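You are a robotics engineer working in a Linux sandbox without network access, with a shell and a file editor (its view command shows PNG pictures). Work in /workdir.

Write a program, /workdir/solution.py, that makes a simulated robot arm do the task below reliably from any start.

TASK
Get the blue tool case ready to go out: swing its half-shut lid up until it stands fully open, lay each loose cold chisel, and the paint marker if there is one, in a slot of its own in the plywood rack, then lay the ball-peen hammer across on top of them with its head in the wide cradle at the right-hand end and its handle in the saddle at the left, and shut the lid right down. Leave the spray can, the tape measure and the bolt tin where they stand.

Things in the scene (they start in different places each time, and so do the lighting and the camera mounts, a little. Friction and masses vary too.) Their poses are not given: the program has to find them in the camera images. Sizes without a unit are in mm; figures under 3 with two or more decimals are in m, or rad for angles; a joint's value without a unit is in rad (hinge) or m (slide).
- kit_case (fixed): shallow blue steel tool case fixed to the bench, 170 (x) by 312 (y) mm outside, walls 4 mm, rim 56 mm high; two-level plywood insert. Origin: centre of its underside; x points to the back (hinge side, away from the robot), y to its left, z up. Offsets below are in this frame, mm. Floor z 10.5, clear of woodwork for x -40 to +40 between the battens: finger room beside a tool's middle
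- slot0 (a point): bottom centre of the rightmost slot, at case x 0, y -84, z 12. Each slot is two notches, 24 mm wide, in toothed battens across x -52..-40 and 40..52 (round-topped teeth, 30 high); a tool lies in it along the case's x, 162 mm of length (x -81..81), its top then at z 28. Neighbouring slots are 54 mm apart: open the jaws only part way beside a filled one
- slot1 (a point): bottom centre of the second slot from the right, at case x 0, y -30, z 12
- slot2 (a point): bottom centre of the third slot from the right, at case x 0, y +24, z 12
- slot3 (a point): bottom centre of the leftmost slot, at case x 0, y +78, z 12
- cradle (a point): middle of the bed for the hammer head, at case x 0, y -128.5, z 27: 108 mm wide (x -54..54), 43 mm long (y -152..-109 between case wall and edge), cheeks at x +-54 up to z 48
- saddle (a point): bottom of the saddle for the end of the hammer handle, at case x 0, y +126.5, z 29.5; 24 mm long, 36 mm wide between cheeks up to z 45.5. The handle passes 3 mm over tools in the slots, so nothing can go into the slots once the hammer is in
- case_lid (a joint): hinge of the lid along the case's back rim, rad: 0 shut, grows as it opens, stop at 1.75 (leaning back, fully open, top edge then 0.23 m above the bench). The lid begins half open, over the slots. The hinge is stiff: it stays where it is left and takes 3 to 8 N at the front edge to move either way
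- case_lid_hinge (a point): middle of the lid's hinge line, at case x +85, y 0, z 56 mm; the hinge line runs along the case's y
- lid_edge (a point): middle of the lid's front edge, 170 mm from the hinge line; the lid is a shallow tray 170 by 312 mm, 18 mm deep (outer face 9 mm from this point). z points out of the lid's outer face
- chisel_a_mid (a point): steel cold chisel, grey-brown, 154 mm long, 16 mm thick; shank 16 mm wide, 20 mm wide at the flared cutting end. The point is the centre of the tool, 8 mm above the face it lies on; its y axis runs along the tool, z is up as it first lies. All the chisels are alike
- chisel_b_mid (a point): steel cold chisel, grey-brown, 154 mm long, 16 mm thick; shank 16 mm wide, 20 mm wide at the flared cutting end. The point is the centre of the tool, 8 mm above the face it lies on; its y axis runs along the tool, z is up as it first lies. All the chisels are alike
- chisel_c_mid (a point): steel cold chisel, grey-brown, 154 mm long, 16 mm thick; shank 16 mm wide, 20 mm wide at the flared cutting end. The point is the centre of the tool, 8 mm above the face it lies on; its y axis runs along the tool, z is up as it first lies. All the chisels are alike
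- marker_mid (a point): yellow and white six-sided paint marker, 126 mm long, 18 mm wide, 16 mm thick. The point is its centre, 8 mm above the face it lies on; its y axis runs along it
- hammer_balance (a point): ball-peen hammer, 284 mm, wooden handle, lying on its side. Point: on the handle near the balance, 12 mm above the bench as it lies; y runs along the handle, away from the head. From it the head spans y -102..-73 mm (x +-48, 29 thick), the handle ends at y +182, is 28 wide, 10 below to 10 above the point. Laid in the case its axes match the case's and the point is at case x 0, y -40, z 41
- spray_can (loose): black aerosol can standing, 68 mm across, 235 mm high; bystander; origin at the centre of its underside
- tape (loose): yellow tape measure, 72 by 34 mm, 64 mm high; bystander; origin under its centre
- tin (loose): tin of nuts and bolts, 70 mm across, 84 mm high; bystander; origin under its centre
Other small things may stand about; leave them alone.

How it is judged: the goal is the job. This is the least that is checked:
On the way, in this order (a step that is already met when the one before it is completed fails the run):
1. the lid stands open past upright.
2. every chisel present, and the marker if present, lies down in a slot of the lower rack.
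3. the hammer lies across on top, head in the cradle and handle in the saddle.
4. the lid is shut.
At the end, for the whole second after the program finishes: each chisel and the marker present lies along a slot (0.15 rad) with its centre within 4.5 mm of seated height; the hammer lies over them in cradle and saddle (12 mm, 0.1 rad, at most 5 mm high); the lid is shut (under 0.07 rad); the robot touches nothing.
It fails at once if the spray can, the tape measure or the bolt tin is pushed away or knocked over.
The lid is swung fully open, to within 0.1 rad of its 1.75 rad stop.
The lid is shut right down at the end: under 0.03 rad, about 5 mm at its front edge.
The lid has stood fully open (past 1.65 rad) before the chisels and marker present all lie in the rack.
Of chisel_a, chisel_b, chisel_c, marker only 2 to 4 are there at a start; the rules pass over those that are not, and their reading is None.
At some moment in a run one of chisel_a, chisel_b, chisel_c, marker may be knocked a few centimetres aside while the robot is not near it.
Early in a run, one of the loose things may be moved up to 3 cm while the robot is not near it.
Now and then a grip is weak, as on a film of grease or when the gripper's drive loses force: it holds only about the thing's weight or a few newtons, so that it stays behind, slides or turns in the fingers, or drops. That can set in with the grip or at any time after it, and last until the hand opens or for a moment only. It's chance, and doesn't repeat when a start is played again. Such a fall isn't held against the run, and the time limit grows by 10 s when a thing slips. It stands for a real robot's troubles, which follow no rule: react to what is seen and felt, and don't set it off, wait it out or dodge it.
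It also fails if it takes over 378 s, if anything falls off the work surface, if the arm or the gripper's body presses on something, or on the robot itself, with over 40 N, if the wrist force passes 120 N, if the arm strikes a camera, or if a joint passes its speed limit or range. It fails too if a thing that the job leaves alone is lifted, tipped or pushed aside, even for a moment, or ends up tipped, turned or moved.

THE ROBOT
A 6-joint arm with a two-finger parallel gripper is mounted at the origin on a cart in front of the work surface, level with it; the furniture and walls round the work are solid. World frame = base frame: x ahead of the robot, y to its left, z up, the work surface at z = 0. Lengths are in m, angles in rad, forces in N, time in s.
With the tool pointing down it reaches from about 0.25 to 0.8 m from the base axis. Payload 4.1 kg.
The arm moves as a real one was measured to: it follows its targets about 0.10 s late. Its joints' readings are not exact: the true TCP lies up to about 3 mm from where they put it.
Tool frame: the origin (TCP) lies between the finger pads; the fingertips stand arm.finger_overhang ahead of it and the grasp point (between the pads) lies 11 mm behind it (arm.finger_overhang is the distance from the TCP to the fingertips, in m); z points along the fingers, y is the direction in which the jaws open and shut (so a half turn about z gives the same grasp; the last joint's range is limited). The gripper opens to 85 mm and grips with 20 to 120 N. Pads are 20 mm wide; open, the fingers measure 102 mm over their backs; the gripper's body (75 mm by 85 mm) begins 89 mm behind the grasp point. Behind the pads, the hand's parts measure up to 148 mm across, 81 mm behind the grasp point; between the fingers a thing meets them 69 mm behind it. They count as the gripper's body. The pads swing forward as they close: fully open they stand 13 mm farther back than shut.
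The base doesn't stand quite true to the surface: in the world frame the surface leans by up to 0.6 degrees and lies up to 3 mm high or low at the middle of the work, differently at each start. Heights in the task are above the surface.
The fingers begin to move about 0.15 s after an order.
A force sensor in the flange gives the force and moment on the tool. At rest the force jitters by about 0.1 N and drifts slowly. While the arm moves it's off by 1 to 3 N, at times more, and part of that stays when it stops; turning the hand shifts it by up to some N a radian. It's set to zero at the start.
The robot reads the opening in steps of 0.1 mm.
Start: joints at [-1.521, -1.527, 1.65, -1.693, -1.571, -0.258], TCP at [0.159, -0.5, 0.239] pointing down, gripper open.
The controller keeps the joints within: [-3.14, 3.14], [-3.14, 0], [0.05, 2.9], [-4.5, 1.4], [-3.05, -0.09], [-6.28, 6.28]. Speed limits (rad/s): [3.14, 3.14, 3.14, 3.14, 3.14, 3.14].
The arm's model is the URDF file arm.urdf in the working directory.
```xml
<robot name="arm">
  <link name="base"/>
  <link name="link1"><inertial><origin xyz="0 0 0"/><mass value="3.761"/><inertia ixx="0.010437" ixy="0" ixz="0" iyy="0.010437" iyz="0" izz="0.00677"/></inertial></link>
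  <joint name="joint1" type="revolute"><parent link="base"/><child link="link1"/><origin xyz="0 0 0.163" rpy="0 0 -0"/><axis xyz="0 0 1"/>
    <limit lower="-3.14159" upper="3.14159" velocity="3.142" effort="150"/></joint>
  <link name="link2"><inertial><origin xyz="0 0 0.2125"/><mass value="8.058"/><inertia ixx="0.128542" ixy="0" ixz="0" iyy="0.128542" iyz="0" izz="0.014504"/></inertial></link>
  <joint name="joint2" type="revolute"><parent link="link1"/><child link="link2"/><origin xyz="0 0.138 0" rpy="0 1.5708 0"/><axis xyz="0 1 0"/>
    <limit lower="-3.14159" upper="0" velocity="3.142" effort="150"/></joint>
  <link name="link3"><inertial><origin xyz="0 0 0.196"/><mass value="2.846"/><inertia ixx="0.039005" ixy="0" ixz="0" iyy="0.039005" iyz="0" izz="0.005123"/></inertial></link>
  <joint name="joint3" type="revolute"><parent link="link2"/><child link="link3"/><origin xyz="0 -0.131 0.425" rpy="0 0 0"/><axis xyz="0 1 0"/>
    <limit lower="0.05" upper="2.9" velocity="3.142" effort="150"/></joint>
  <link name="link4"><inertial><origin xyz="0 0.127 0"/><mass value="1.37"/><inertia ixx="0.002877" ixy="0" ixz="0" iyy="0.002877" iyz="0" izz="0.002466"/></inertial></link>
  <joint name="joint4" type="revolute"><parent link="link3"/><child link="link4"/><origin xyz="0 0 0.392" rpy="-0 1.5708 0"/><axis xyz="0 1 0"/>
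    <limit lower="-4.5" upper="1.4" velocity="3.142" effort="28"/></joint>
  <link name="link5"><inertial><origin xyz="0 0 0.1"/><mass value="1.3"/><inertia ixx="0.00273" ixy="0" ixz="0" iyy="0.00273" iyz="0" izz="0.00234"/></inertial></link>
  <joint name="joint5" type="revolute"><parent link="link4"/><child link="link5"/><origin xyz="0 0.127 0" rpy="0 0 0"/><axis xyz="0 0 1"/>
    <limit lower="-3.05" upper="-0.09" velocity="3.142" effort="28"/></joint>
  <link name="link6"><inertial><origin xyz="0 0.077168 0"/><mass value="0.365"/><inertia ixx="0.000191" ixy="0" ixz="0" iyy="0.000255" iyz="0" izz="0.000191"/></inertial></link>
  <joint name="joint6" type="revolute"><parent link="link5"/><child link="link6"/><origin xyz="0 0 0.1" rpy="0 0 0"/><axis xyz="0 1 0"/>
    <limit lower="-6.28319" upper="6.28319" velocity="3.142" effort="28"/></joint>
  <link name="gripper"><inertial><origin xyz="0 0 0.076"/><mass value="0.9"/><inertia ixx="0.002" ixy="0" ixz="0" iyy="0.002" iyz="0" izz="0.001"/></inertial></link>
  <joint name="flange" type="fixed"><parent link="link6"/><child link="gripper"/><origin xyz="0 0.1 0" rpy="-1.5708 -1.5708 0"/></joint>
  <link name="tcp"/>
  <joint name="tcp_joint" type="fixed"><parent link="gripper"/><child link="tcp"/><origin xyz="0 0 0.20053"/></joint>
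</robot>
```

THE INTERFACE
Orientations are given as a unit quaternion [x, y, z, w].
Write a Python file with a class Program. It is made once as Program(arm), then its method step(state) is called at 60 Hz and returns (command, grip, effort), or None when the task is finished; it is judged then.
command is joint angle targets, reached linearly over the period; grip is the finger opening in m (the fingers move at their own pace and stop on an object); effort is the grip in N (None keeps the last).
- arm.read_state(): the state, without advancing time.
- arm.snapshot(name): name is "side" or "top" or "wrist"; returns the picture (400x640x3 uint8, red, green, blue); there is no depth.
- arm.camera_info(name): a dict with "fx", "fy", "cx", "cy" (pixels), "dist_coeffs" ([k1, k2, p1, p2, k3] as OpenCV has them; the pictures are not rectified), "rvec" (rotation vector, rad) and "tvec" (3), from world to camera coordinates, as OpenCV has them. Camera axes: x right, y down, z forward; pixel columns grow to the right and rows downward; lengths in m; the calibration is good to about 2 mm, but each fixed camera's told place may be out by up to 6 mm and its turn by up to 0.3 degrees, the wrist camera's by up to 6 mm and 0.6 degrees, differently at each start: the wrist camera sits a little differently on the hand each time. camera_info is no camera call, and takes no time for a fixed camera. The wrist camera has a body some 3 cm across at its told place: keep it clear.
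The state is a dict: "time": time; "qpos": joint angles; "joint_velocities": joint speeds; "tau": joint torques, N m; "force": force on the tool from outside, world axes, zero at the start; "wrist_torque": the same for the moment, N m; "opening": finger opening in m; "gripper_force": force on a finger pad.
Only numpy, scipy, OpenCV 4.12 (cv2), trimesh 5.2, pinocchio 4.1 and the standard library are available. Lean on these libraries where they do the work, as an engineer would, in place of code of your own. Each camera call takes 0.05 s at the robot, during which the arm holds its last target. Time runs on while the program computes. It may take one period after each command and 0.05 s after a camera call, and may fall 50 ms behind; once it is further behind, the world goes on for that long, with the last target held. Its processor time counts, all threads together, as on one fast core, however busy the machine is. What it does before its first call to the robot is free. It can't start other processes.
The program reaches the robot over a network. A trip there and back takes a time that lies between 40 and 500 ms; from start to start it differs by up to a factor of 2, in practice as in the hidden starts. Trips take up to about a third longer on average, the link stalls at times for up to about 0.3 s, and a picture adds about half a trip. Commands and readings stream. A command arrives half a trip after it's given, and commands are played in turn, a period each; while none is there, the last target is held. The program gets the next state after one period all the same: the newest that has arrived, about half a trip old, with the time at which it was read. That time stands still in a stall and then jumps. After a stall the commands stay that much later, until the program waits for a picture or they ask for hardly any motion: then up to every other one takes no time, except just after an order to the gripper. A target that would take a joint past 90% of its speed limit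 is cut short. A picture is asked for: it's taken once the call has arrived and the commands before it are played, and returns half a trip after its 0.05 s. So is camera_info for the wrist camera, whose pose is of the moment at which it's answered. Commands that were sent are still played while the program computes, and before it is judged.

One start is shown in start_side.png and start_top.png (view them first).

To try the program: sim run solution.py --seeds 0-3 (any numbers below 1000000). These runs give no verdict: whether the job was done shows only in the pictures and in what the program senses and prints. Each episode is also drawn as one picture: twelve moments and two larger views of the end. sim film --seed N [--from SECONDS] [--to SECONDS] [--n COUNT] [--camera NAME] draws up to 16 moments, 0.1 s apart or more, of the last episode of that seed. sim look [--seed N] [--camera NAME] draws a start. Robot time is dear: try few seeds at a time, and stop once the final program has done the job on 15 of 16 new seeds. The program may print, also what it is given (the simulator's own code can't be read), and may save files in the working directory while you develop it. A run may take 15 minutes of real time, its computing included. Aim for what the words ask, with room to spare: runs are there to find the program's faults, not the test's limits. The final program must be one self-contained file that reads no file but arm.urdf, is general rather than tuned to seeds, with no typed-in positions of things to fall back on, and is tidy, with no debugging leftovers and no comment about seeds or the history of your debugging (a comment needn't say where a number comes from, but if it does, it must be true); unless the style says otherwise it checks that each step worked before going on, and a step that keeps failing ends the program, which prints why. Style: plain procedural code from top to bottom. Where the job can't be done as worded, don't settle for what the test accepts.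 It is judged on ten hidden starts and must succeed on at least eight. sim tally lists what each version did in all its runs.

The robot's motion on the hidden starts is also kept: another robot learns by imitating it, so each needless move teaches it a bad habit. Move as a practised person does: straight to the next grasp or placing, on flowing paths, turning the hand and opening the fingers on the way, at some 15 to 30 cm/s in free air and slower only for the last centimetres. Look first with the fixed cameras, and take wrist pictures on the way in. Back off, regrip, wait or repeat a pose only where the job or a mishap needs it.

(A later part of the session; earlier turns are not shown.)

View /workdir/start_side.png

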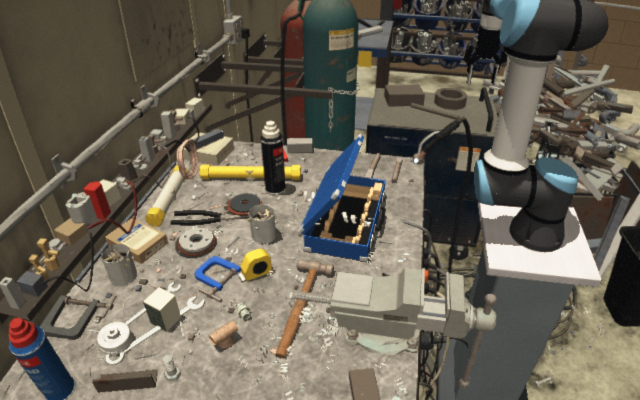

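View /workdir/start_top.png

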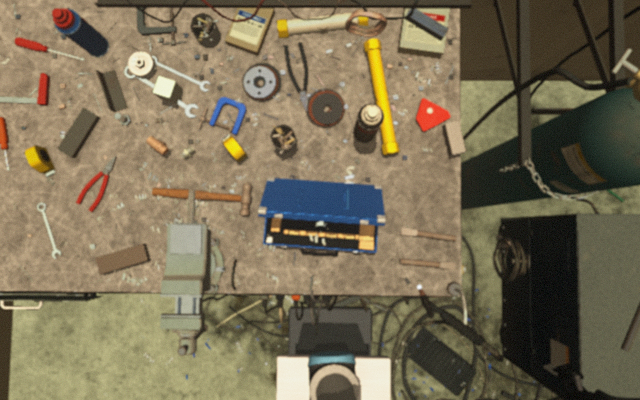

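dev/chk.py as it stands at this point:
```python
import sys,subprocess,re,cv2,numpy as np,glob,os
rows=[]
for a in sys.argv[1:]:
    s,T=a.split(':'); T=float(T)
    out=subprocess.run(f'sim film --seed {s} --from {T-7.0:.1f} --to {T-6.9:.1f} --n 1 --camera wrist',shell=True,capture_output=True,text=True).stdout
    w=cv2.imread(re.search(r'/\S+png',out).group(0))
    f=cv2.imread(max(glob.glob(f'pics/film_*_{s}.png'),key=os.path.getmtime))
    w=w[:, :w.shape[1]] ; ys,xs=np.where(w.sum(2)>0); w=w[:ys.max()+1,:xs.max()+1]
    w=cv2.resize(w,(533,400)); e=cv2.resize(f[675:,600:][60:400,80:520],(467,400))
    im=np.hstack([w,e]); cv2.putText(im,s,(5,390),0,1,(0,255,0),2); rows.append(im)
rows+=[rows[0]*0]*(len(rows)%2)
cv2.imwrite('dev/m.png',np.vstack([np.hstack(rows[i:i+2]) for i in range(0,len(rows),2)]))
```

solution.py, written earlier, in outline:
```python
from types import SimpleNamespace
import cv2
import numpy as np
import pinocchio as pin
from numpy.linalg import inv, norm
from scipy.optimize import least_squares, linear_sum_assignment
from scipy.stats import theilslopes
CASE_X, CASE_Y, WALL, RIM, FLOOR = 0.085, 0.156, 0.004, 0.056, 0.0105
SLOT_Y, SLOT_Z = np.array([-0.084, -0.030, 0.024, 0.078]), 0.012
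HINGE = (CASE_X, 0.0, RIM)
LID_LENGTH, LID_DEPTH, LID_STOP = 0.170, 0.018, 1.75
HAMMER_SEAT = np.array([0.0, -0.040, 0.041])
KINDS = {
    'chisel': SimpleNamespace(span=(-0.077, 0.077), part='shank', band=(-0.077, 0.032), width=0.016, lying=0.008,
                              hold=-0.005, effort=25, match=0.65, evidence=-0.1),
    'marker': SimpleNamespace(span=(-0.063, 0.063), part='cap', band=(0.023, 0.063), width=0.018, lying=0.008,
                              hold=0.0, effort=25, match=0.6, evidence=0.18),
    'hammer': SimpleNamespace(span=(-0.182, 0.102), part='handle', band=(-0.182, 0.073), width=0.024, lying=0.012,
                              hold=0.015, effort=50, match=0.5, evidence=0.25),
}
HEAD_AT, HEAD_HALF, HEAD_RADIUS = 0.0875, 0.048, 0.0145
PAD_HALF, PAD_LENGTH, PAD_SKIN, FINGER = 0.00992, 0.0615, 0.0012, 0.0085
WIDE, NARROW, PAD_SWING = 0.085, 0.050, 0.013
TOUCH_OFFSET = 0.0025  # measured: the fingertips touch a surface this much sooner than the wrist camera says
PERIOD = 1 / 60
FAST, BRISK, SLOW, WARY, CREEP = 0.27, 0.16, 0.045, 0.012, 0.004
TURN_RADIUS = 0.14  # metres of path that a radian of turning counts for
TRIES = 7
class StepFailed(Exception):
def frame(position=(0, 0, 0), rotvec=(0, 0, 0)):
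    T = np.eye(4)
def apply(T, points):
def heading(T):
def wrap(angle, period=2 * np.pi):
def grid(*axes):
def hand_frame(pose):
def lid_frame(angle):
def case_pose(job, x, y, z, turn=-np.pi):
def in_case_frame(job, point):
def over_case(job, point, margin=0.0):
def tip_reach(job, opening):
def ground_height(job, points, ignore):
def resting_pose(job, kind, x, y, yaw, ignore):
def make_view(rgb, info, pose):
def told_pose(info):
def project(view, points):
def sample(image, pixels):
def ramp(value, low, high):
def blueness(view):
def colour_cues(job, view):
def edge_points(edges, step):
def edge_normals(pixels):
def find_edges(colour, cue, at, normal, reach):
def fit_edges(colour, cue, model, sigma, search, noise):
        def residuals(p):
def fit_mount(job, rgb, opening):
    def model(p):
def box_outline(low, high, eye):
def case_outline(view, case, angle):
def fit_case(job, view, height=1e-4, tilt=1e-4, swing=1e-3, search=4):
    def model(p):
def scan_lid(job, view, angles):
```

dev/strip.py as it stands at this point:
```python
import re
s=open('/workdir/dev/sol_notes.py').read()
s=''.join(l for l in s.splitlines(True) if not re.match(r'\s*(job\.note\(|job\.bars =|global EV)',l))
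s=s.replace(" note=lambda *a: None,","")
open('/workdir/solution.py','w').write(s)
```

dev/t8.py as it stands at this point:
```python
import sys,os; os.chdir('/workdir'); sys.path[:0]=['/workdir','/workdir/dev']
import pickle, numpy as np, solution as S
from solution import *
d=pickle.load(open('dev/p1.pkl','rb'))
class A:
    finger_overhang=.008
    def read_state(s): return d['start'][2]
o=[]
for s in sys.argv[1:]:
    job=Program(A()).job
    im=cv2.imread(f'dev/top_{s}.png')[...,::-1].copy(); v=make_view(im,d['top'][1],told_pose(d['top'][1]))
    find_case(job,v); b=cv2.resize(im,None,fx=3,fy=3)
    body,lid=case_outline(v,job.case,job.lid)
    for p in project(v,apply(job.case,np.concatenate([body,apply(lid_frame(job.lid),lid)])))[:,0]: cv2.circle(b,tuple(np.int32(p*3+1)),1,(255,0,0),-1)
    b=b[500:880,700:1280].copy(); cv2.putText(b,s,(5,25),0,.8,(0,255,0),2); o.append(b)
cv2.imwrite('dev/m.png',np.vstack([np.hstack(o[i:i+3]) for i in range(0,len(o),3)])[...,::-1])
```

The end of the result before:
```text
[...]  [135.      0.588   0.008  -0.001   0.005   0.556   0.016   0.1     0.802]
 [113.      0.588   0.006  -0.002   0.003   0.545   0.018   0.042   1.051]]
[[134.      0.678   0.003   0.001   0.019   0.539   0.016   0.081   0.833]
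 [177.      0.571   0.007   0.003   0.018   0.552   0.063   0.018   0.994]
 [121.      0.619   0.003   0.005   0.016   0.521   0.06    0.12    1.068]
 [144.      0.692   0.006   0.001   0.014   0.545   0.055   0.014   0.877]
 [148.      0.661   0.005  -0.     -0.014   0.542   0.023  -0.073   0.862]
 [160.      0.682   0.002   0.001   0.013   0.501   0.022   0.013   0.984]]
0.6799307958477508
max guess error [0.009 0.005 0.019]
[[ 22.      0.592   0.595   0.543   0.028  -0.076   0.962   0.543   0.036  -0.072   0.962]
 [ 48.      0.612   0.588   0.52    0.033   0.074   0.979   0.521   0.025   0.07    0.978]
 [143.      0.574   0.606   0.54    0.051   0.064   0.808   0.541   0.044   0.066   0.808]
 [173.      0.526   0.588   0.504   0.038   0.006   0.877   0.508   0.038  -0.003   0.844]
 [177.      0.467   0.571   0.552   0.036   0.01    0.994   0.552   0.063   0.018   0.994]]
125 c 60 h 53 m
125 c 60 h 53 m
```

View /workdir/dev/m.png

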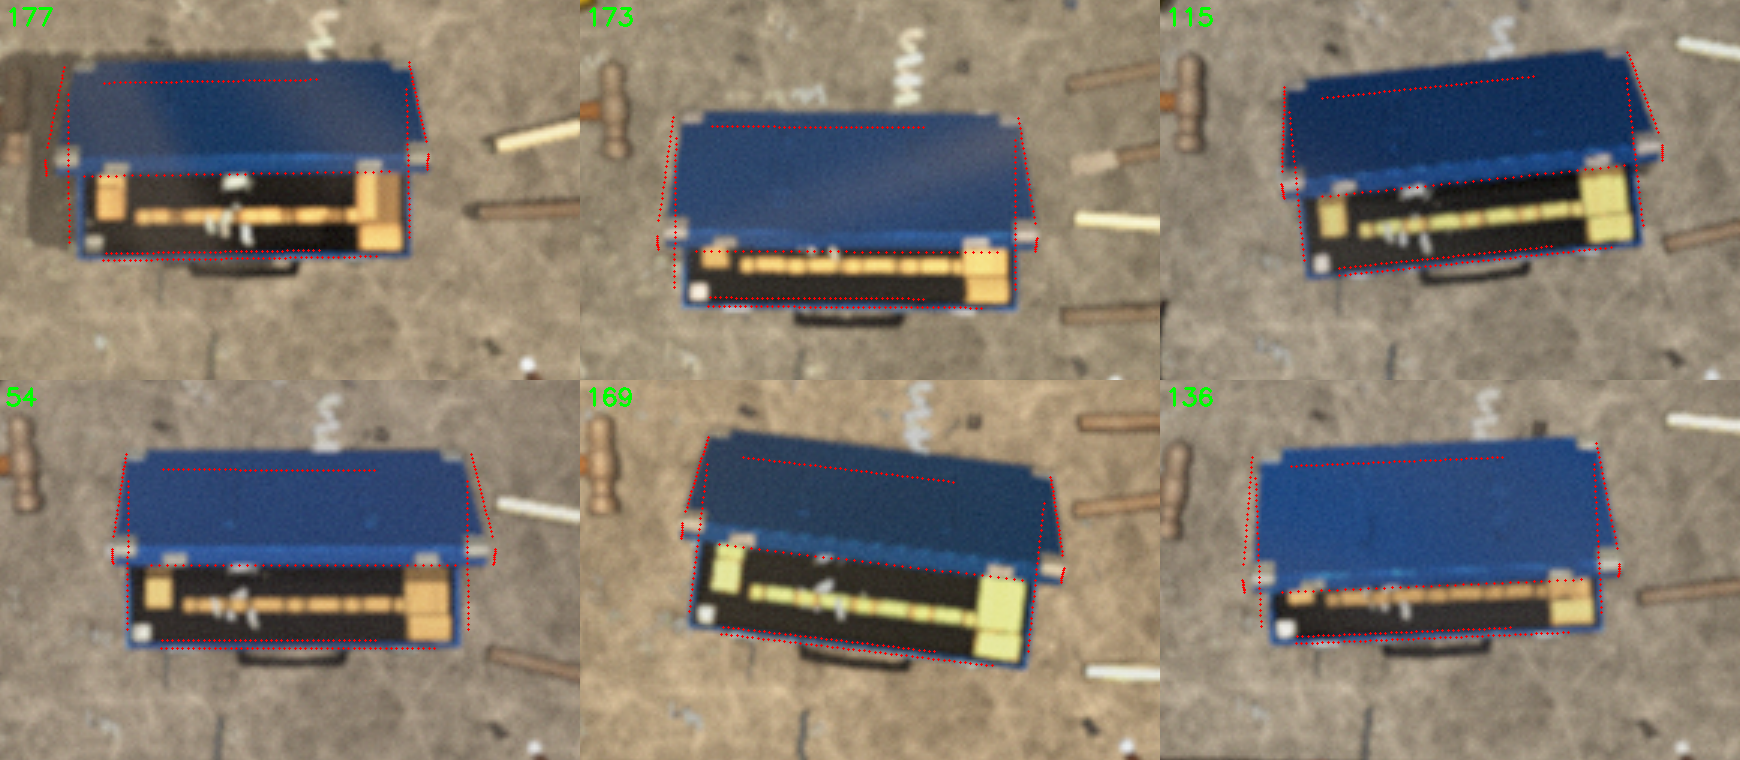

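```bash
cd /workdir/dev; cat > t9.py <<'E'
import sys,os; os.chdir('/workdir'); sys.path[:0]=['/workdir','/workdir/dev']
import pickle, numpy as np
from solution import *
d=pickle.load(open('dev/p1.pkl','rb'))
class A:
    finger_overhang=.008
    def read_state(s): return d['start'][2]
o=[]
for s in range(100,180):
    job=Program(A()).job
    im=cv2.imread(f'dev/top_{s}.png')[...,::-1].copy(); v=make_view(im,d['top'][1],told_pose(d['top'][1]))
    find_case(job,v); update_tools(job,v,False)
    if not update_hammer(job,v,False) or len(job.tools)<2: print('PROBLEM',s,len(job.tools),job.hammer.pose is None)
    b=cv2.resize(im,None,fx=1.5,fy=1.5)
    for t in job.tools:
        a,c=np.int32(project(v,apply(t.pose,[[x,0.012,0] for x in KINDS[t.kind].span]))*1.5); cv2.arrowedLine(b,tuple(a),tuple(c),(0,255,0) if t.kind!='marker' else (255,0,255),1,tipLength=.15)
    b=b[235:455,545:710].copy(); cv2.putText(b,str(s),(2,12),0,.45,(255,0,0),1); o.append(b)
o+=[o[0]*0]*(-len(o)%12)
cv2.imwrite('dev/m.png',np.vstack([np.hstack(o[i:i+12]) for i in range(0,len(o),12)])[...,::-1])
E
python t9.py
```

View /workdir/dev/m.png

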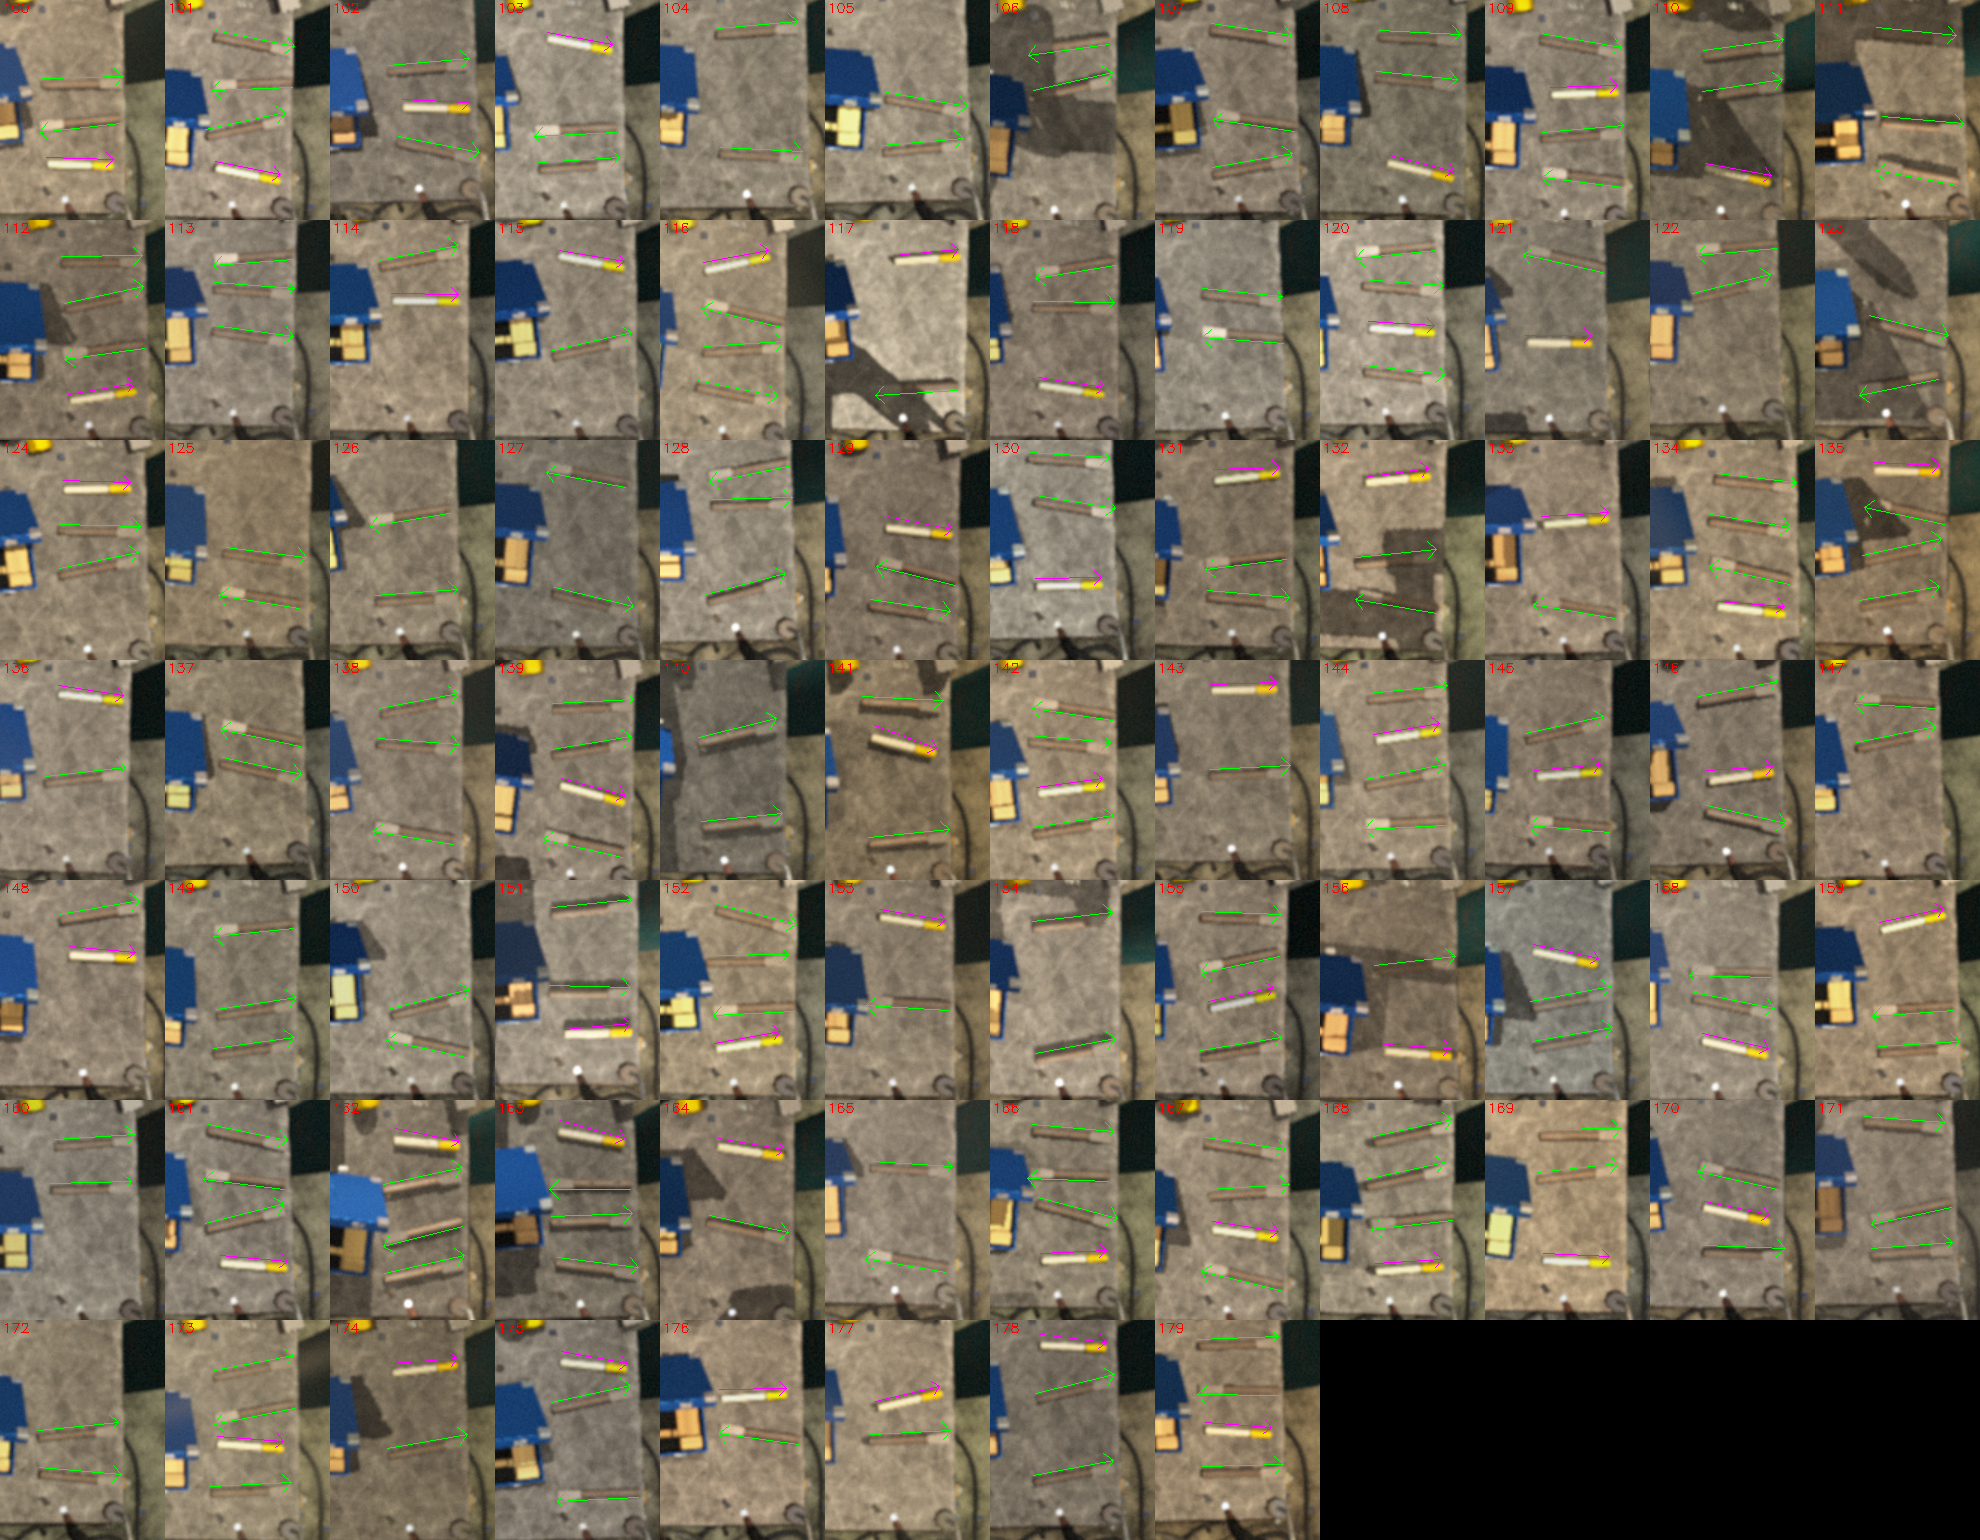

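```bash
cd /workdir; awk 'length>120' solution.py; grep -n -i "note\|seed\|debug\|open(\|imwrite" solution.py; grep -n "#" solution.py | grep -v -- "-----" | cut -c1-170; sim run solution.py --seeds 200-205 | tee dev/last1.txt | grep -v drawn
```

```text
18:# The case, in its own frame.
25:# The things to pack. A thing's x axis runs along it, towards the blade, the cap or the head.
26:# span: its extent; part, band, width: the name, extent and width of its coloured part;
27:# lying: the height of its axis above what it lies on; hold, effort: where along it to grip, and how hard;
28:# match, evidence: the least scores, for its coloured part and for the rest of it, that count as a sighting.
39:# The hand.
42:TOUCH_OFFSET = 0.0025  # measured: the fingertips touch a surface this much sooner than the wrist camera says
46:TURN_RADIUS = 0.14  # metres of path that a radian of turning counts for
127:    if kind == 'hammer':  # the head lies across, and may be propped up by its ends
183:        # The case's black floor can glow brown beside highlights, so over it steel should also be the brighter.
189:        rust = red - 0.45 * yellow  # above zero on steel and the handle, but not on plywood
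191:        handle = cv2.morphologyEx(handle, cv2.MORPH_CLOSE, np.ones((13, 13)))  # highlights wash its colour out
249:            return np.r_[np.sign(miss) * np.sqrt(np.log1p(miss ** 2)), p / sigma]  # Cauchy loss, but not on the prior
407:        return steel * before * (1 - beyond)  # where the handle only crosses a chisel, it goes on beyond it
417:    stands_out = np.median(abs(light).min(0) * (light.max(0) > 0))  # the edge of a shadow shows on one side only
420:            return 0.0  # the barrel would be out of the picture
440:        for y, z in ((HEAD_HALF, 0.004), (-HEAD_HALF, 0.013)):  # the ball and the upper rim of the face
463:    def model(p):  # p[5], in mm, takes up the bleeding of colour across the outline
487:    turns = np.linspace(-0.24, 0.24, 9) if kind == 'marker' else [0.0]  # the cap is too short to give a heading
488:    slides = np.arange(-0.08, 0.081, 0.005) if kind == 'hammer' else [0.0]  # the handle may be partly out of view
609:    scores -= abs(changes) @ (2.0, 0.15) + 0.08 * (abs(changes[:, 1]) > 0.05)  # most grips hold
761:    depth = 1.0 if over_case(job, pose) else LID_DEPTH  # from over the case, no part may reach through the lid
813:    return squared @ frame(rotvec=(0, np.arcsin(held[2, 0]), 0))  # the pads centre and square it, but leave its pitch
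954:    slot = next(s for s in (1, 2, 3, 0) if all(t.slot != s for t in job.tools))  # least finger room in slot 0
seed 200: ran (46.11 s, 1.07 s of it while the program computed)
  peaks (forces smoothed over 0.04 s; joint_speed as a share of its limit): {'wrist_N': 31.74, 'joint_speed': 0.49}
  printed:
    Packed 2 tools and the hammer, and shut the lid.
seed 201: ran (54.19 s, 1.38 s of it while the program computed)
  peaks (forces smoothed over 0.04 s; joint_speed as a share of its limit): {'wrist_N': 34.16, 'joint_speed': 0.51}
  printed:
    Packed 3 tools and the hammer, and shut the lid.
seed 202: ran (62.23 s, 1.59 s of it while the program computed)
  peaks (forces smoothed over 0.04 s; joint_speed as a share of its limit): {'wrist_N': 32.97, 'joint_speed': 0.52}
  printed:
    Packed 4 tools and the hammer, and shut the lid.
seed 203: ran (65.78 s, 1.76 s of it while the program computed)
  peaks (forces smoothed over 0.04 s; joint_speed as a share of its limit): {'wrist_N': 26.43, 'joint_speed': 0.57}
  printed:
    Packed 4 tools and the hammer, and shut the lid.
seed 204: ran (56.38 s, 1.44 s of it while the program computed)
  peaks (forces smoothed over 0.04 s; joint_speed as a share of its limit): {'wrist_N': 27.75, 'joint_speed': 0.53}
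  printed:
    Packed 3 tools and the hammer, and shut the lid.
seed 205: ran (44.28 s, 1.19 s of it while the program computed)
  peaks (forces smoothed over 0.04 s; joint_speed as a share of its limit): {'wrist_N': 24.12, 'joint_speed': 0.49}
  printed:
    Packed 2 tools and the hammer, and shut the lid.
6 run
```

```bash
cd /workdir; sim run solution.py --seeds 206-210 | tee dev/last2.txt | grep -v drawn
```

```text
seed 206: ran (64.23 s, 1.54 s of it while the program computed)
  peaks (forces smoothed over 0.04 s; joint_speed as a share of its limit): {'wrist_N': 32.85, 'joint_speed': 0.57}
  printed:
    Packed 4 tools and the hammer, and shut the lid.
seed 207: ran (64.91 s, 1.68 s of it while the program computed)
  peaks (forces smoothed over 0.04 s; joint_speed as a share of its limit): {'wrist_N': 29.74, 'joint_speed': 0.57}
  printed:
    Packed 4 tools and the hammer, and shut the lid.
seed 208: ran (44.51 s, 1.04 s of it while the program computed)
  peaks (forces smoothed over 0.04 s; joint_speed as a share of its limit): {'wrist_N': 30.84, 'joint_speed': 0.51}
  printed:
    Packed 2 tools and the hammer, and shut the lid.
seed 209: ran (67.49 s, 1.83 s of it while the program computed)
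  peaks (forces smoothed over 0.04 s; joint_speed as a share of its limit): {'wrist_N': 38.93, 'joint_speed': 0.55}
  printed:
    Packed 4 tools and the hammer, and shut the lid.
seed 210: ran (62.1 s, 1.59 s of it while the program computed)
  peaks (forces smoothed over 0.04 s; joint_speed as a share of its limit): {'wrist_N': 25.3, 'joint_speed': 0.54}
  printed:
    Packed 4 tools and the hammer, and shut the lid.
5 run
```

```bash
cd /workdir; sim run solution.py --seeds 211-215 | tee dev/last3.txt | grep -v drawn; L=$(cat dev/last[123].txt | sed -n 's/^seed \([0-9]*\): ran (\([0-9.]*\) s.*/\1:\2/p'); python dev/chk.py $(echo "$L" | head -8); cp dev/m.png dev/m2.png; python dev/chk.py $(echo "$L" | tail -8); sim tally | tail -2
```

View /workdir/dev/m2.png

View /workdir/dev/m.png

```text
seed 211: ran (47.78 s, 1.16 s of it while the program computed)
  peaks (forces smoothed over 0.04 s; joint_speed as a share of its limit): {'wrist_N': 31.14, 'joint_speed': 0.49}
  printed:
    The hammer was dropped on the way; looking for it again.
    Packed 2 tools and the hammer, and shut the lid.
seed 212: ran (63.14 s, 1.7 s of it while the program computed)
  peaks (forces smoothed over 0.04 s; joint_speed as a share of its limit): {'wrist_N': 30.05, 'joint_speed': 0.54}
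  printed:
    Packed 4 tools and the hammer, and shut the lid.
seed 213: ran (66.96 s, 1.82 s of it while the program computed)
  peaks (forces smoothed over 0.04 s; joint_speed as a share of its limit): {'wrist_N': 29.82, 'joint_speed': 0.56}
  printed:
    The chisel was dropped on the way; looking for it again.
    Packed 4 tools and the hammer, and shut the lid.
seed 214: ran (63.75 s, 1.74 s of it while the program computed)
  peaks (forces smoothed over 0.04 s; joint_speed as a share of its limit): {'wrist_N': 26.77, 'joint_speed': 0.55}
  printed:
    Packed 4 tools and the hammer, and shut the lid.
seed 215: ran (55.48 s, 1.34 s of it while the program computed)
  peaks (forces smoothed over 0.04 s; joint_speed as a share of its limit): {'wrist_N': 38.2, 'joint_speed': 0.53}
  printed:
    Packed 3 tools and the hammer, and shut the lid.
5 run
version 18, dev/idle.py: 1 runs, on seeds 1; peak wrist force 0 N, highest fall 0 mm, largest shift of a thing to be left alone 4 mm
version 19, solution.py as it stands: 16 runs, on seeds 200-215; peak wrist force 39 N, highest fall 0 mm, largest shift of a thing to be left alone 4 mm
```

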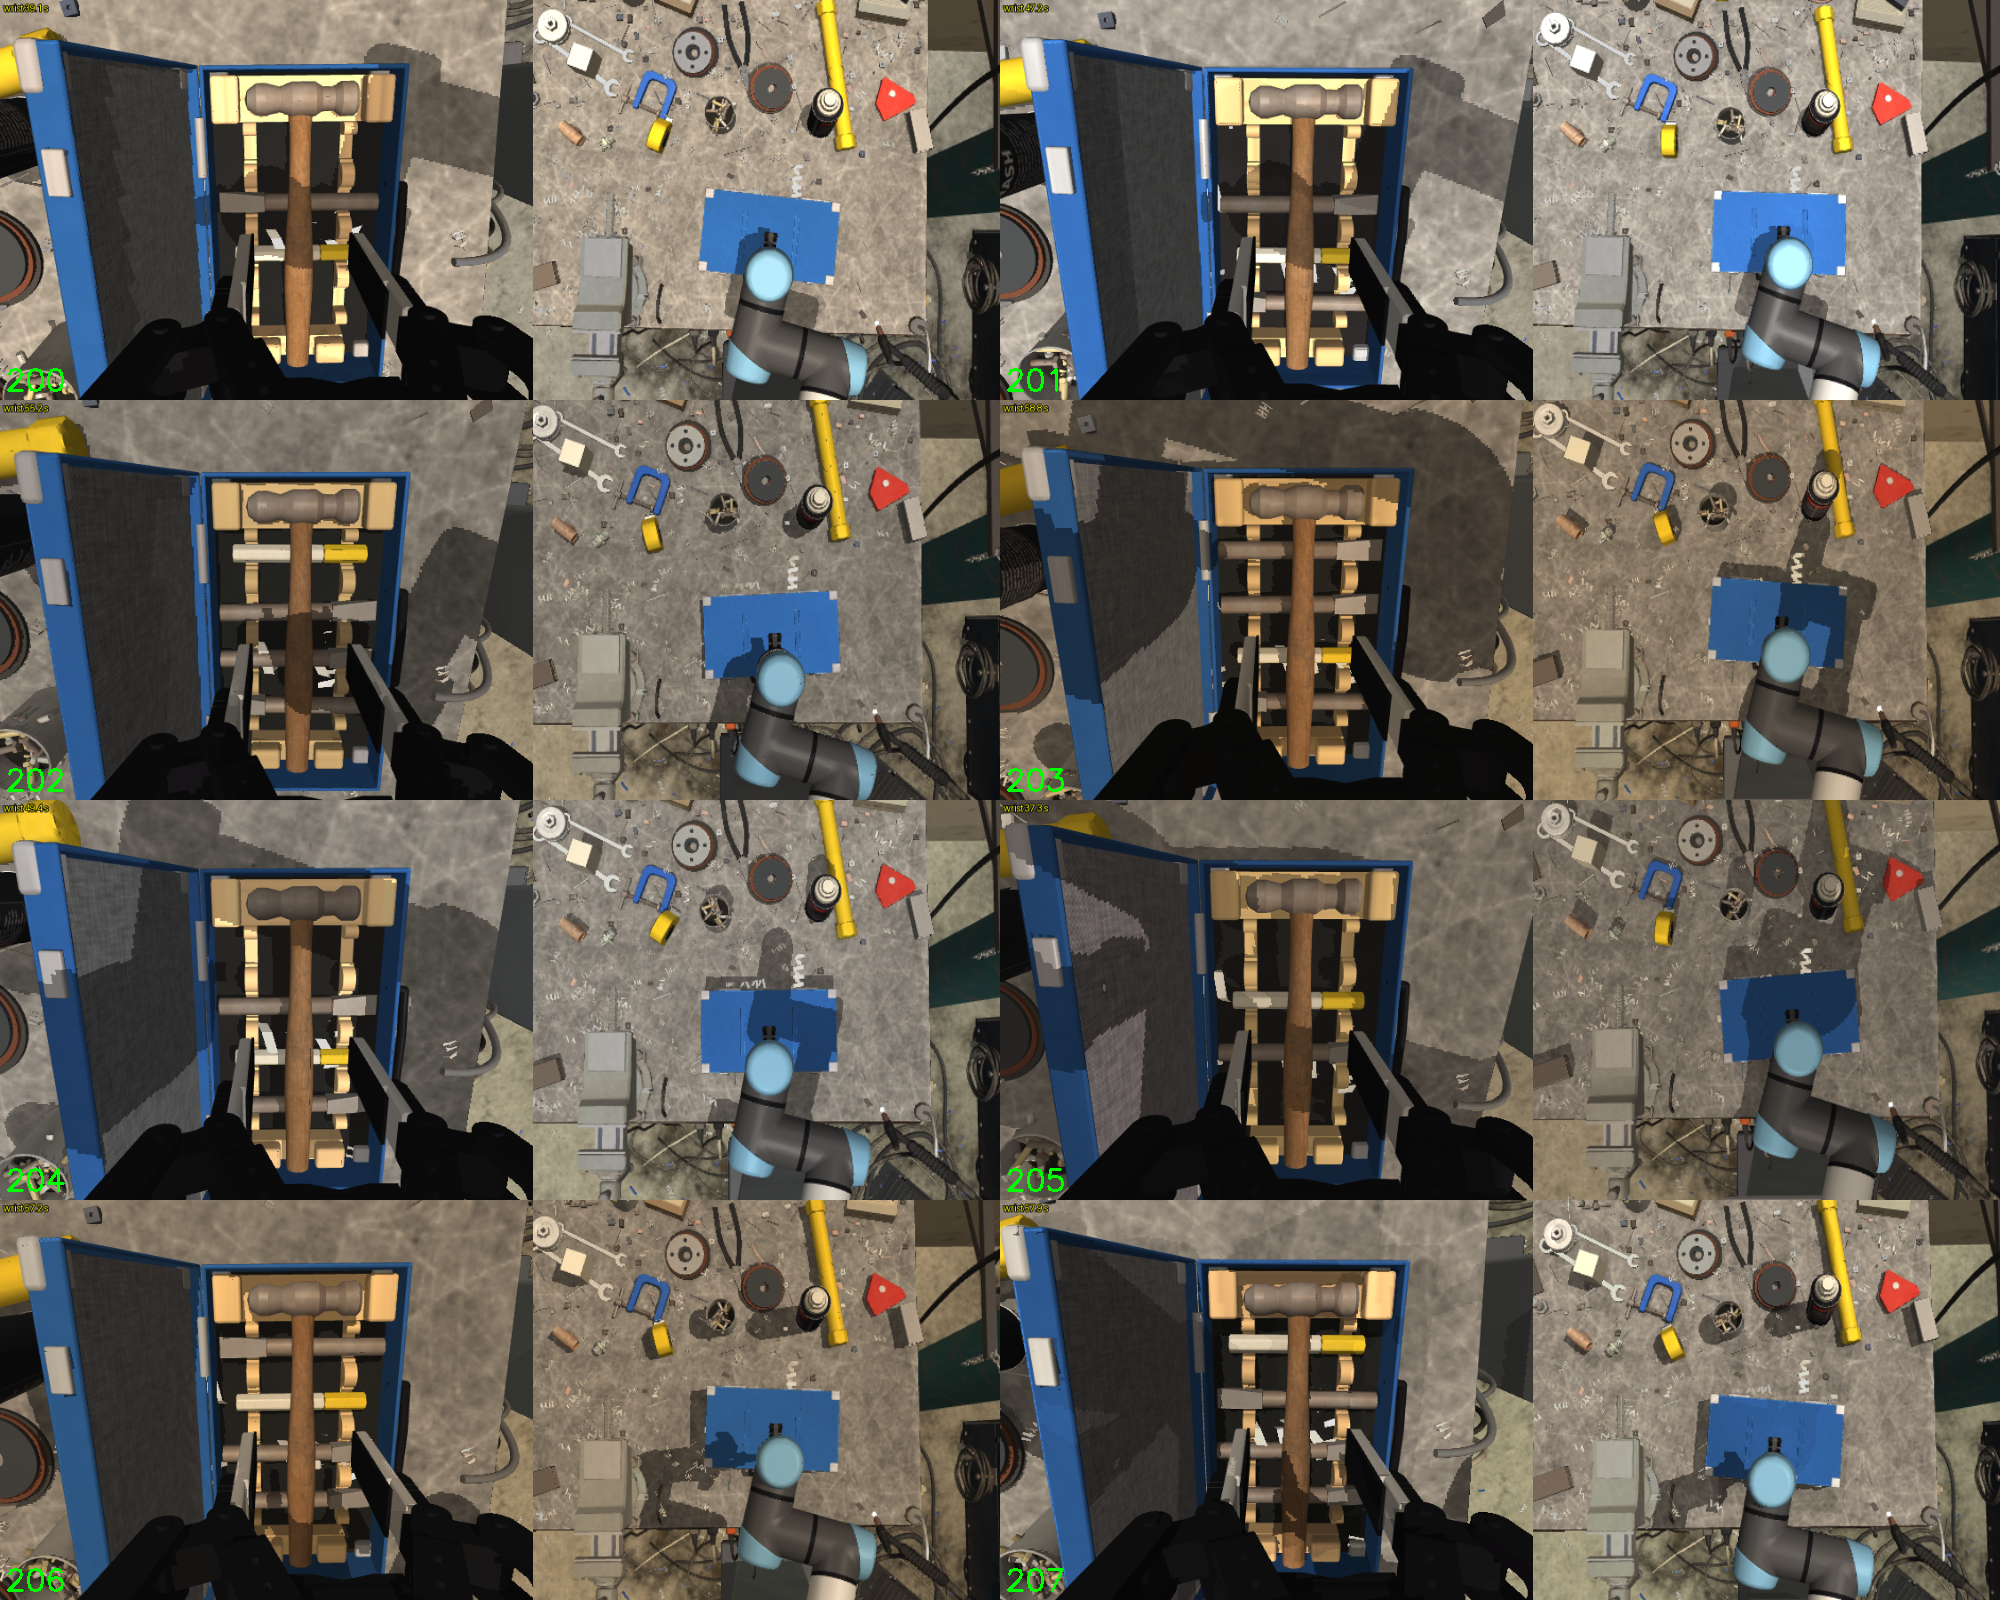

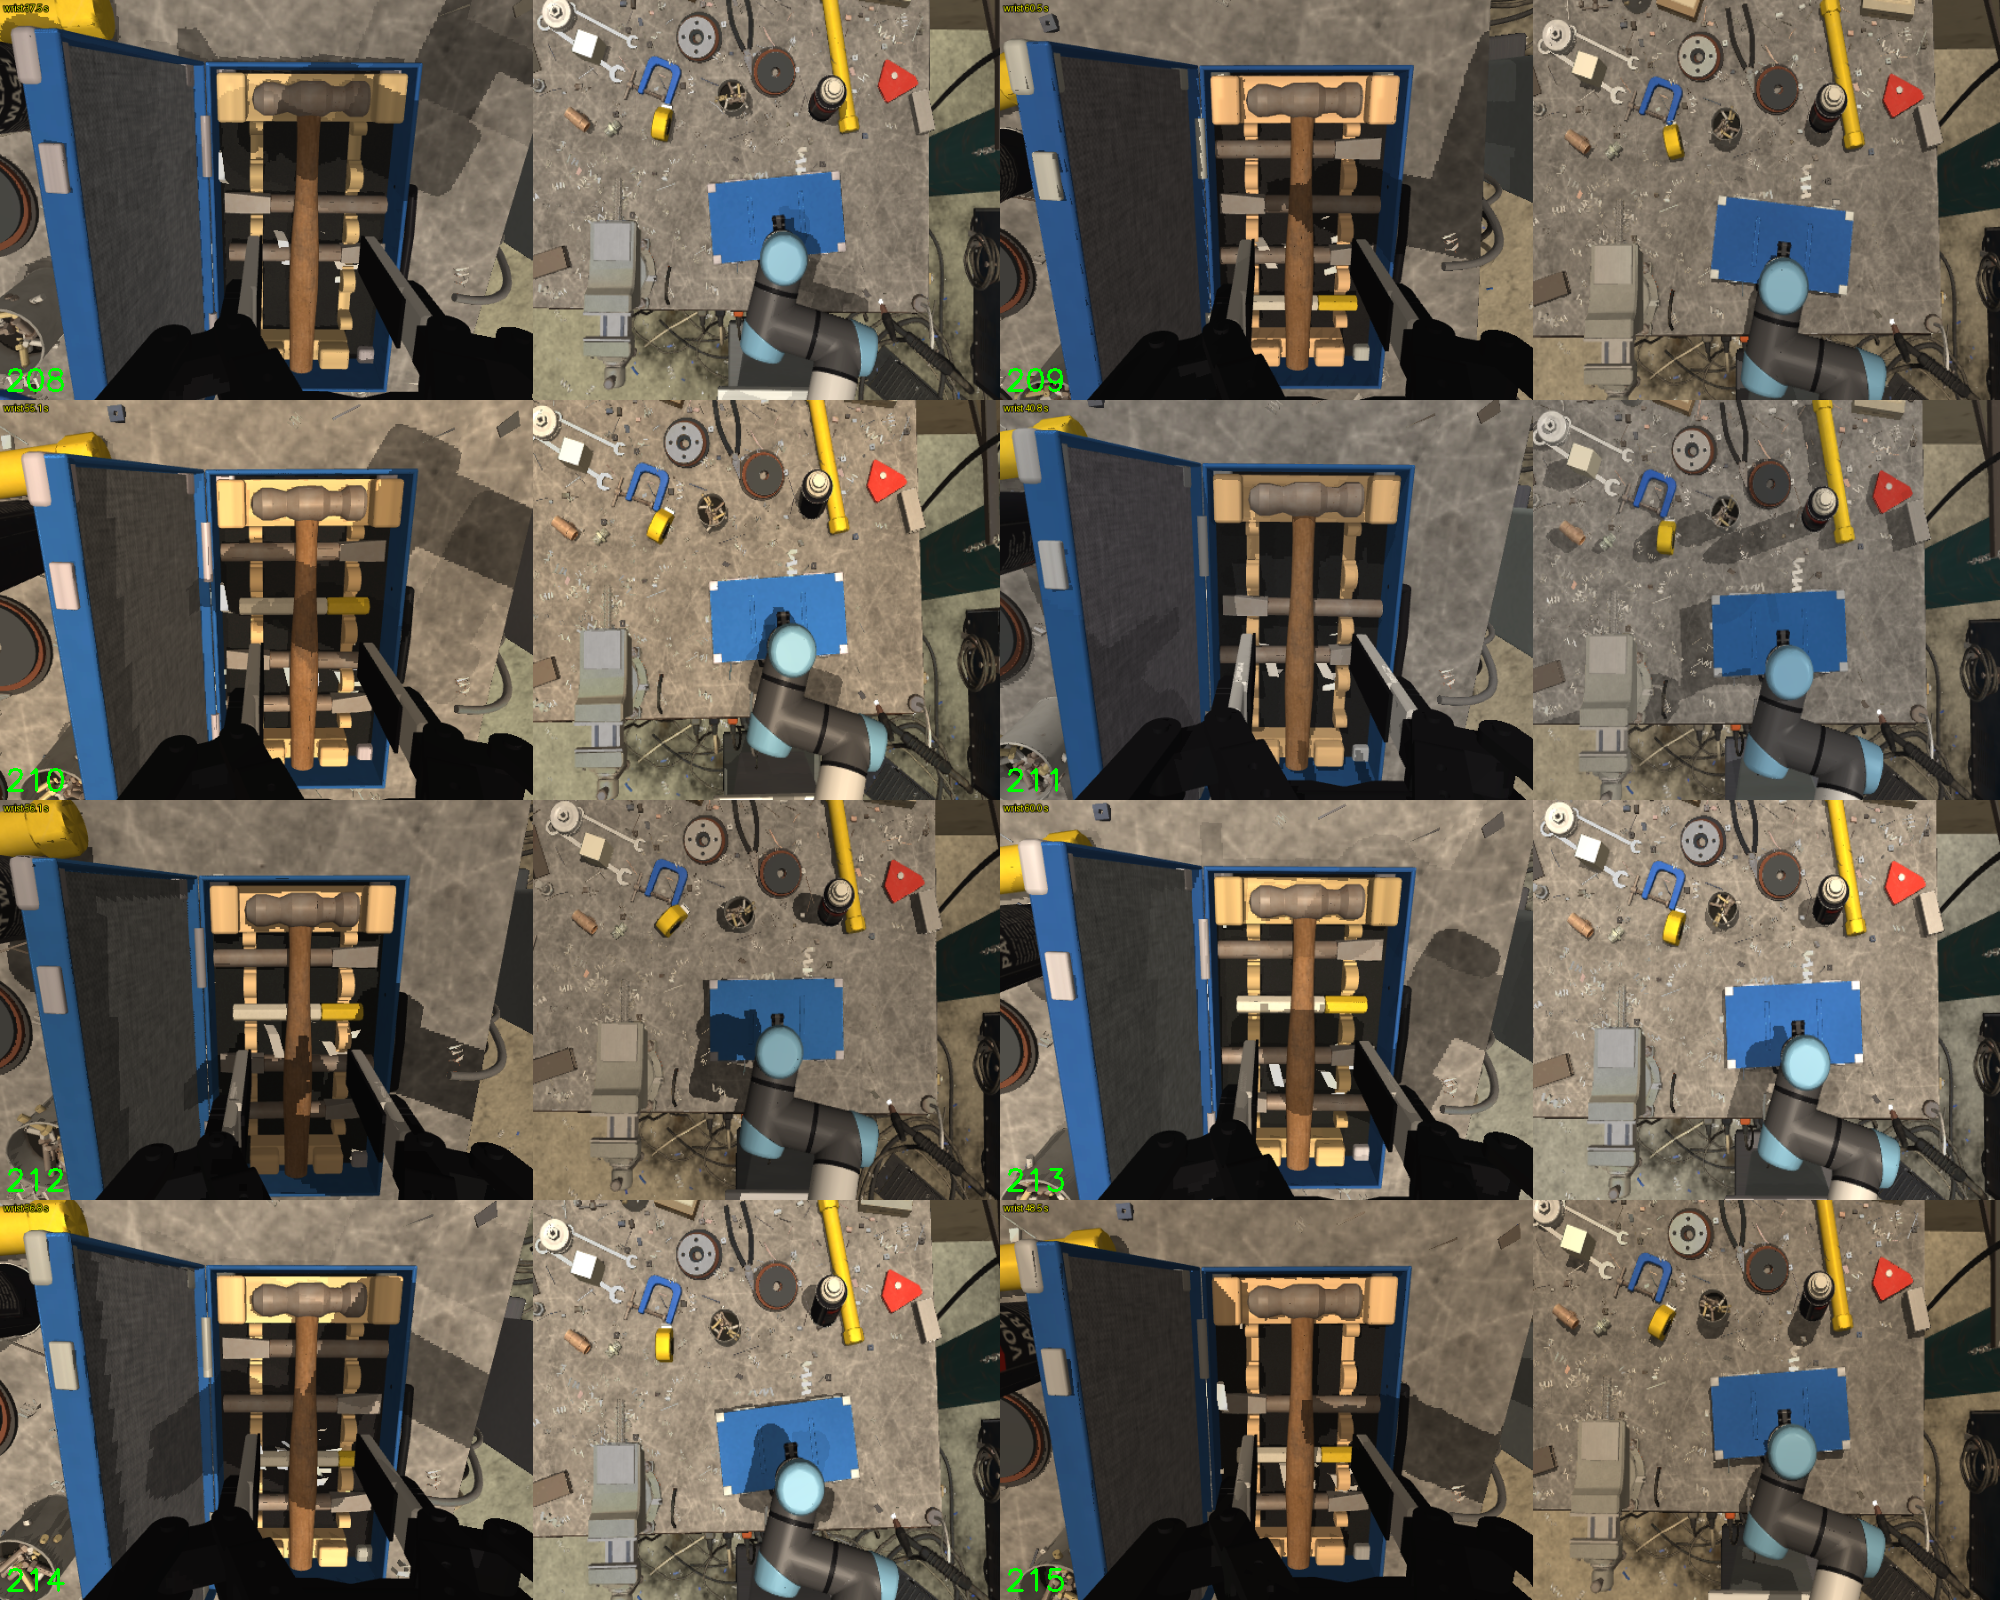

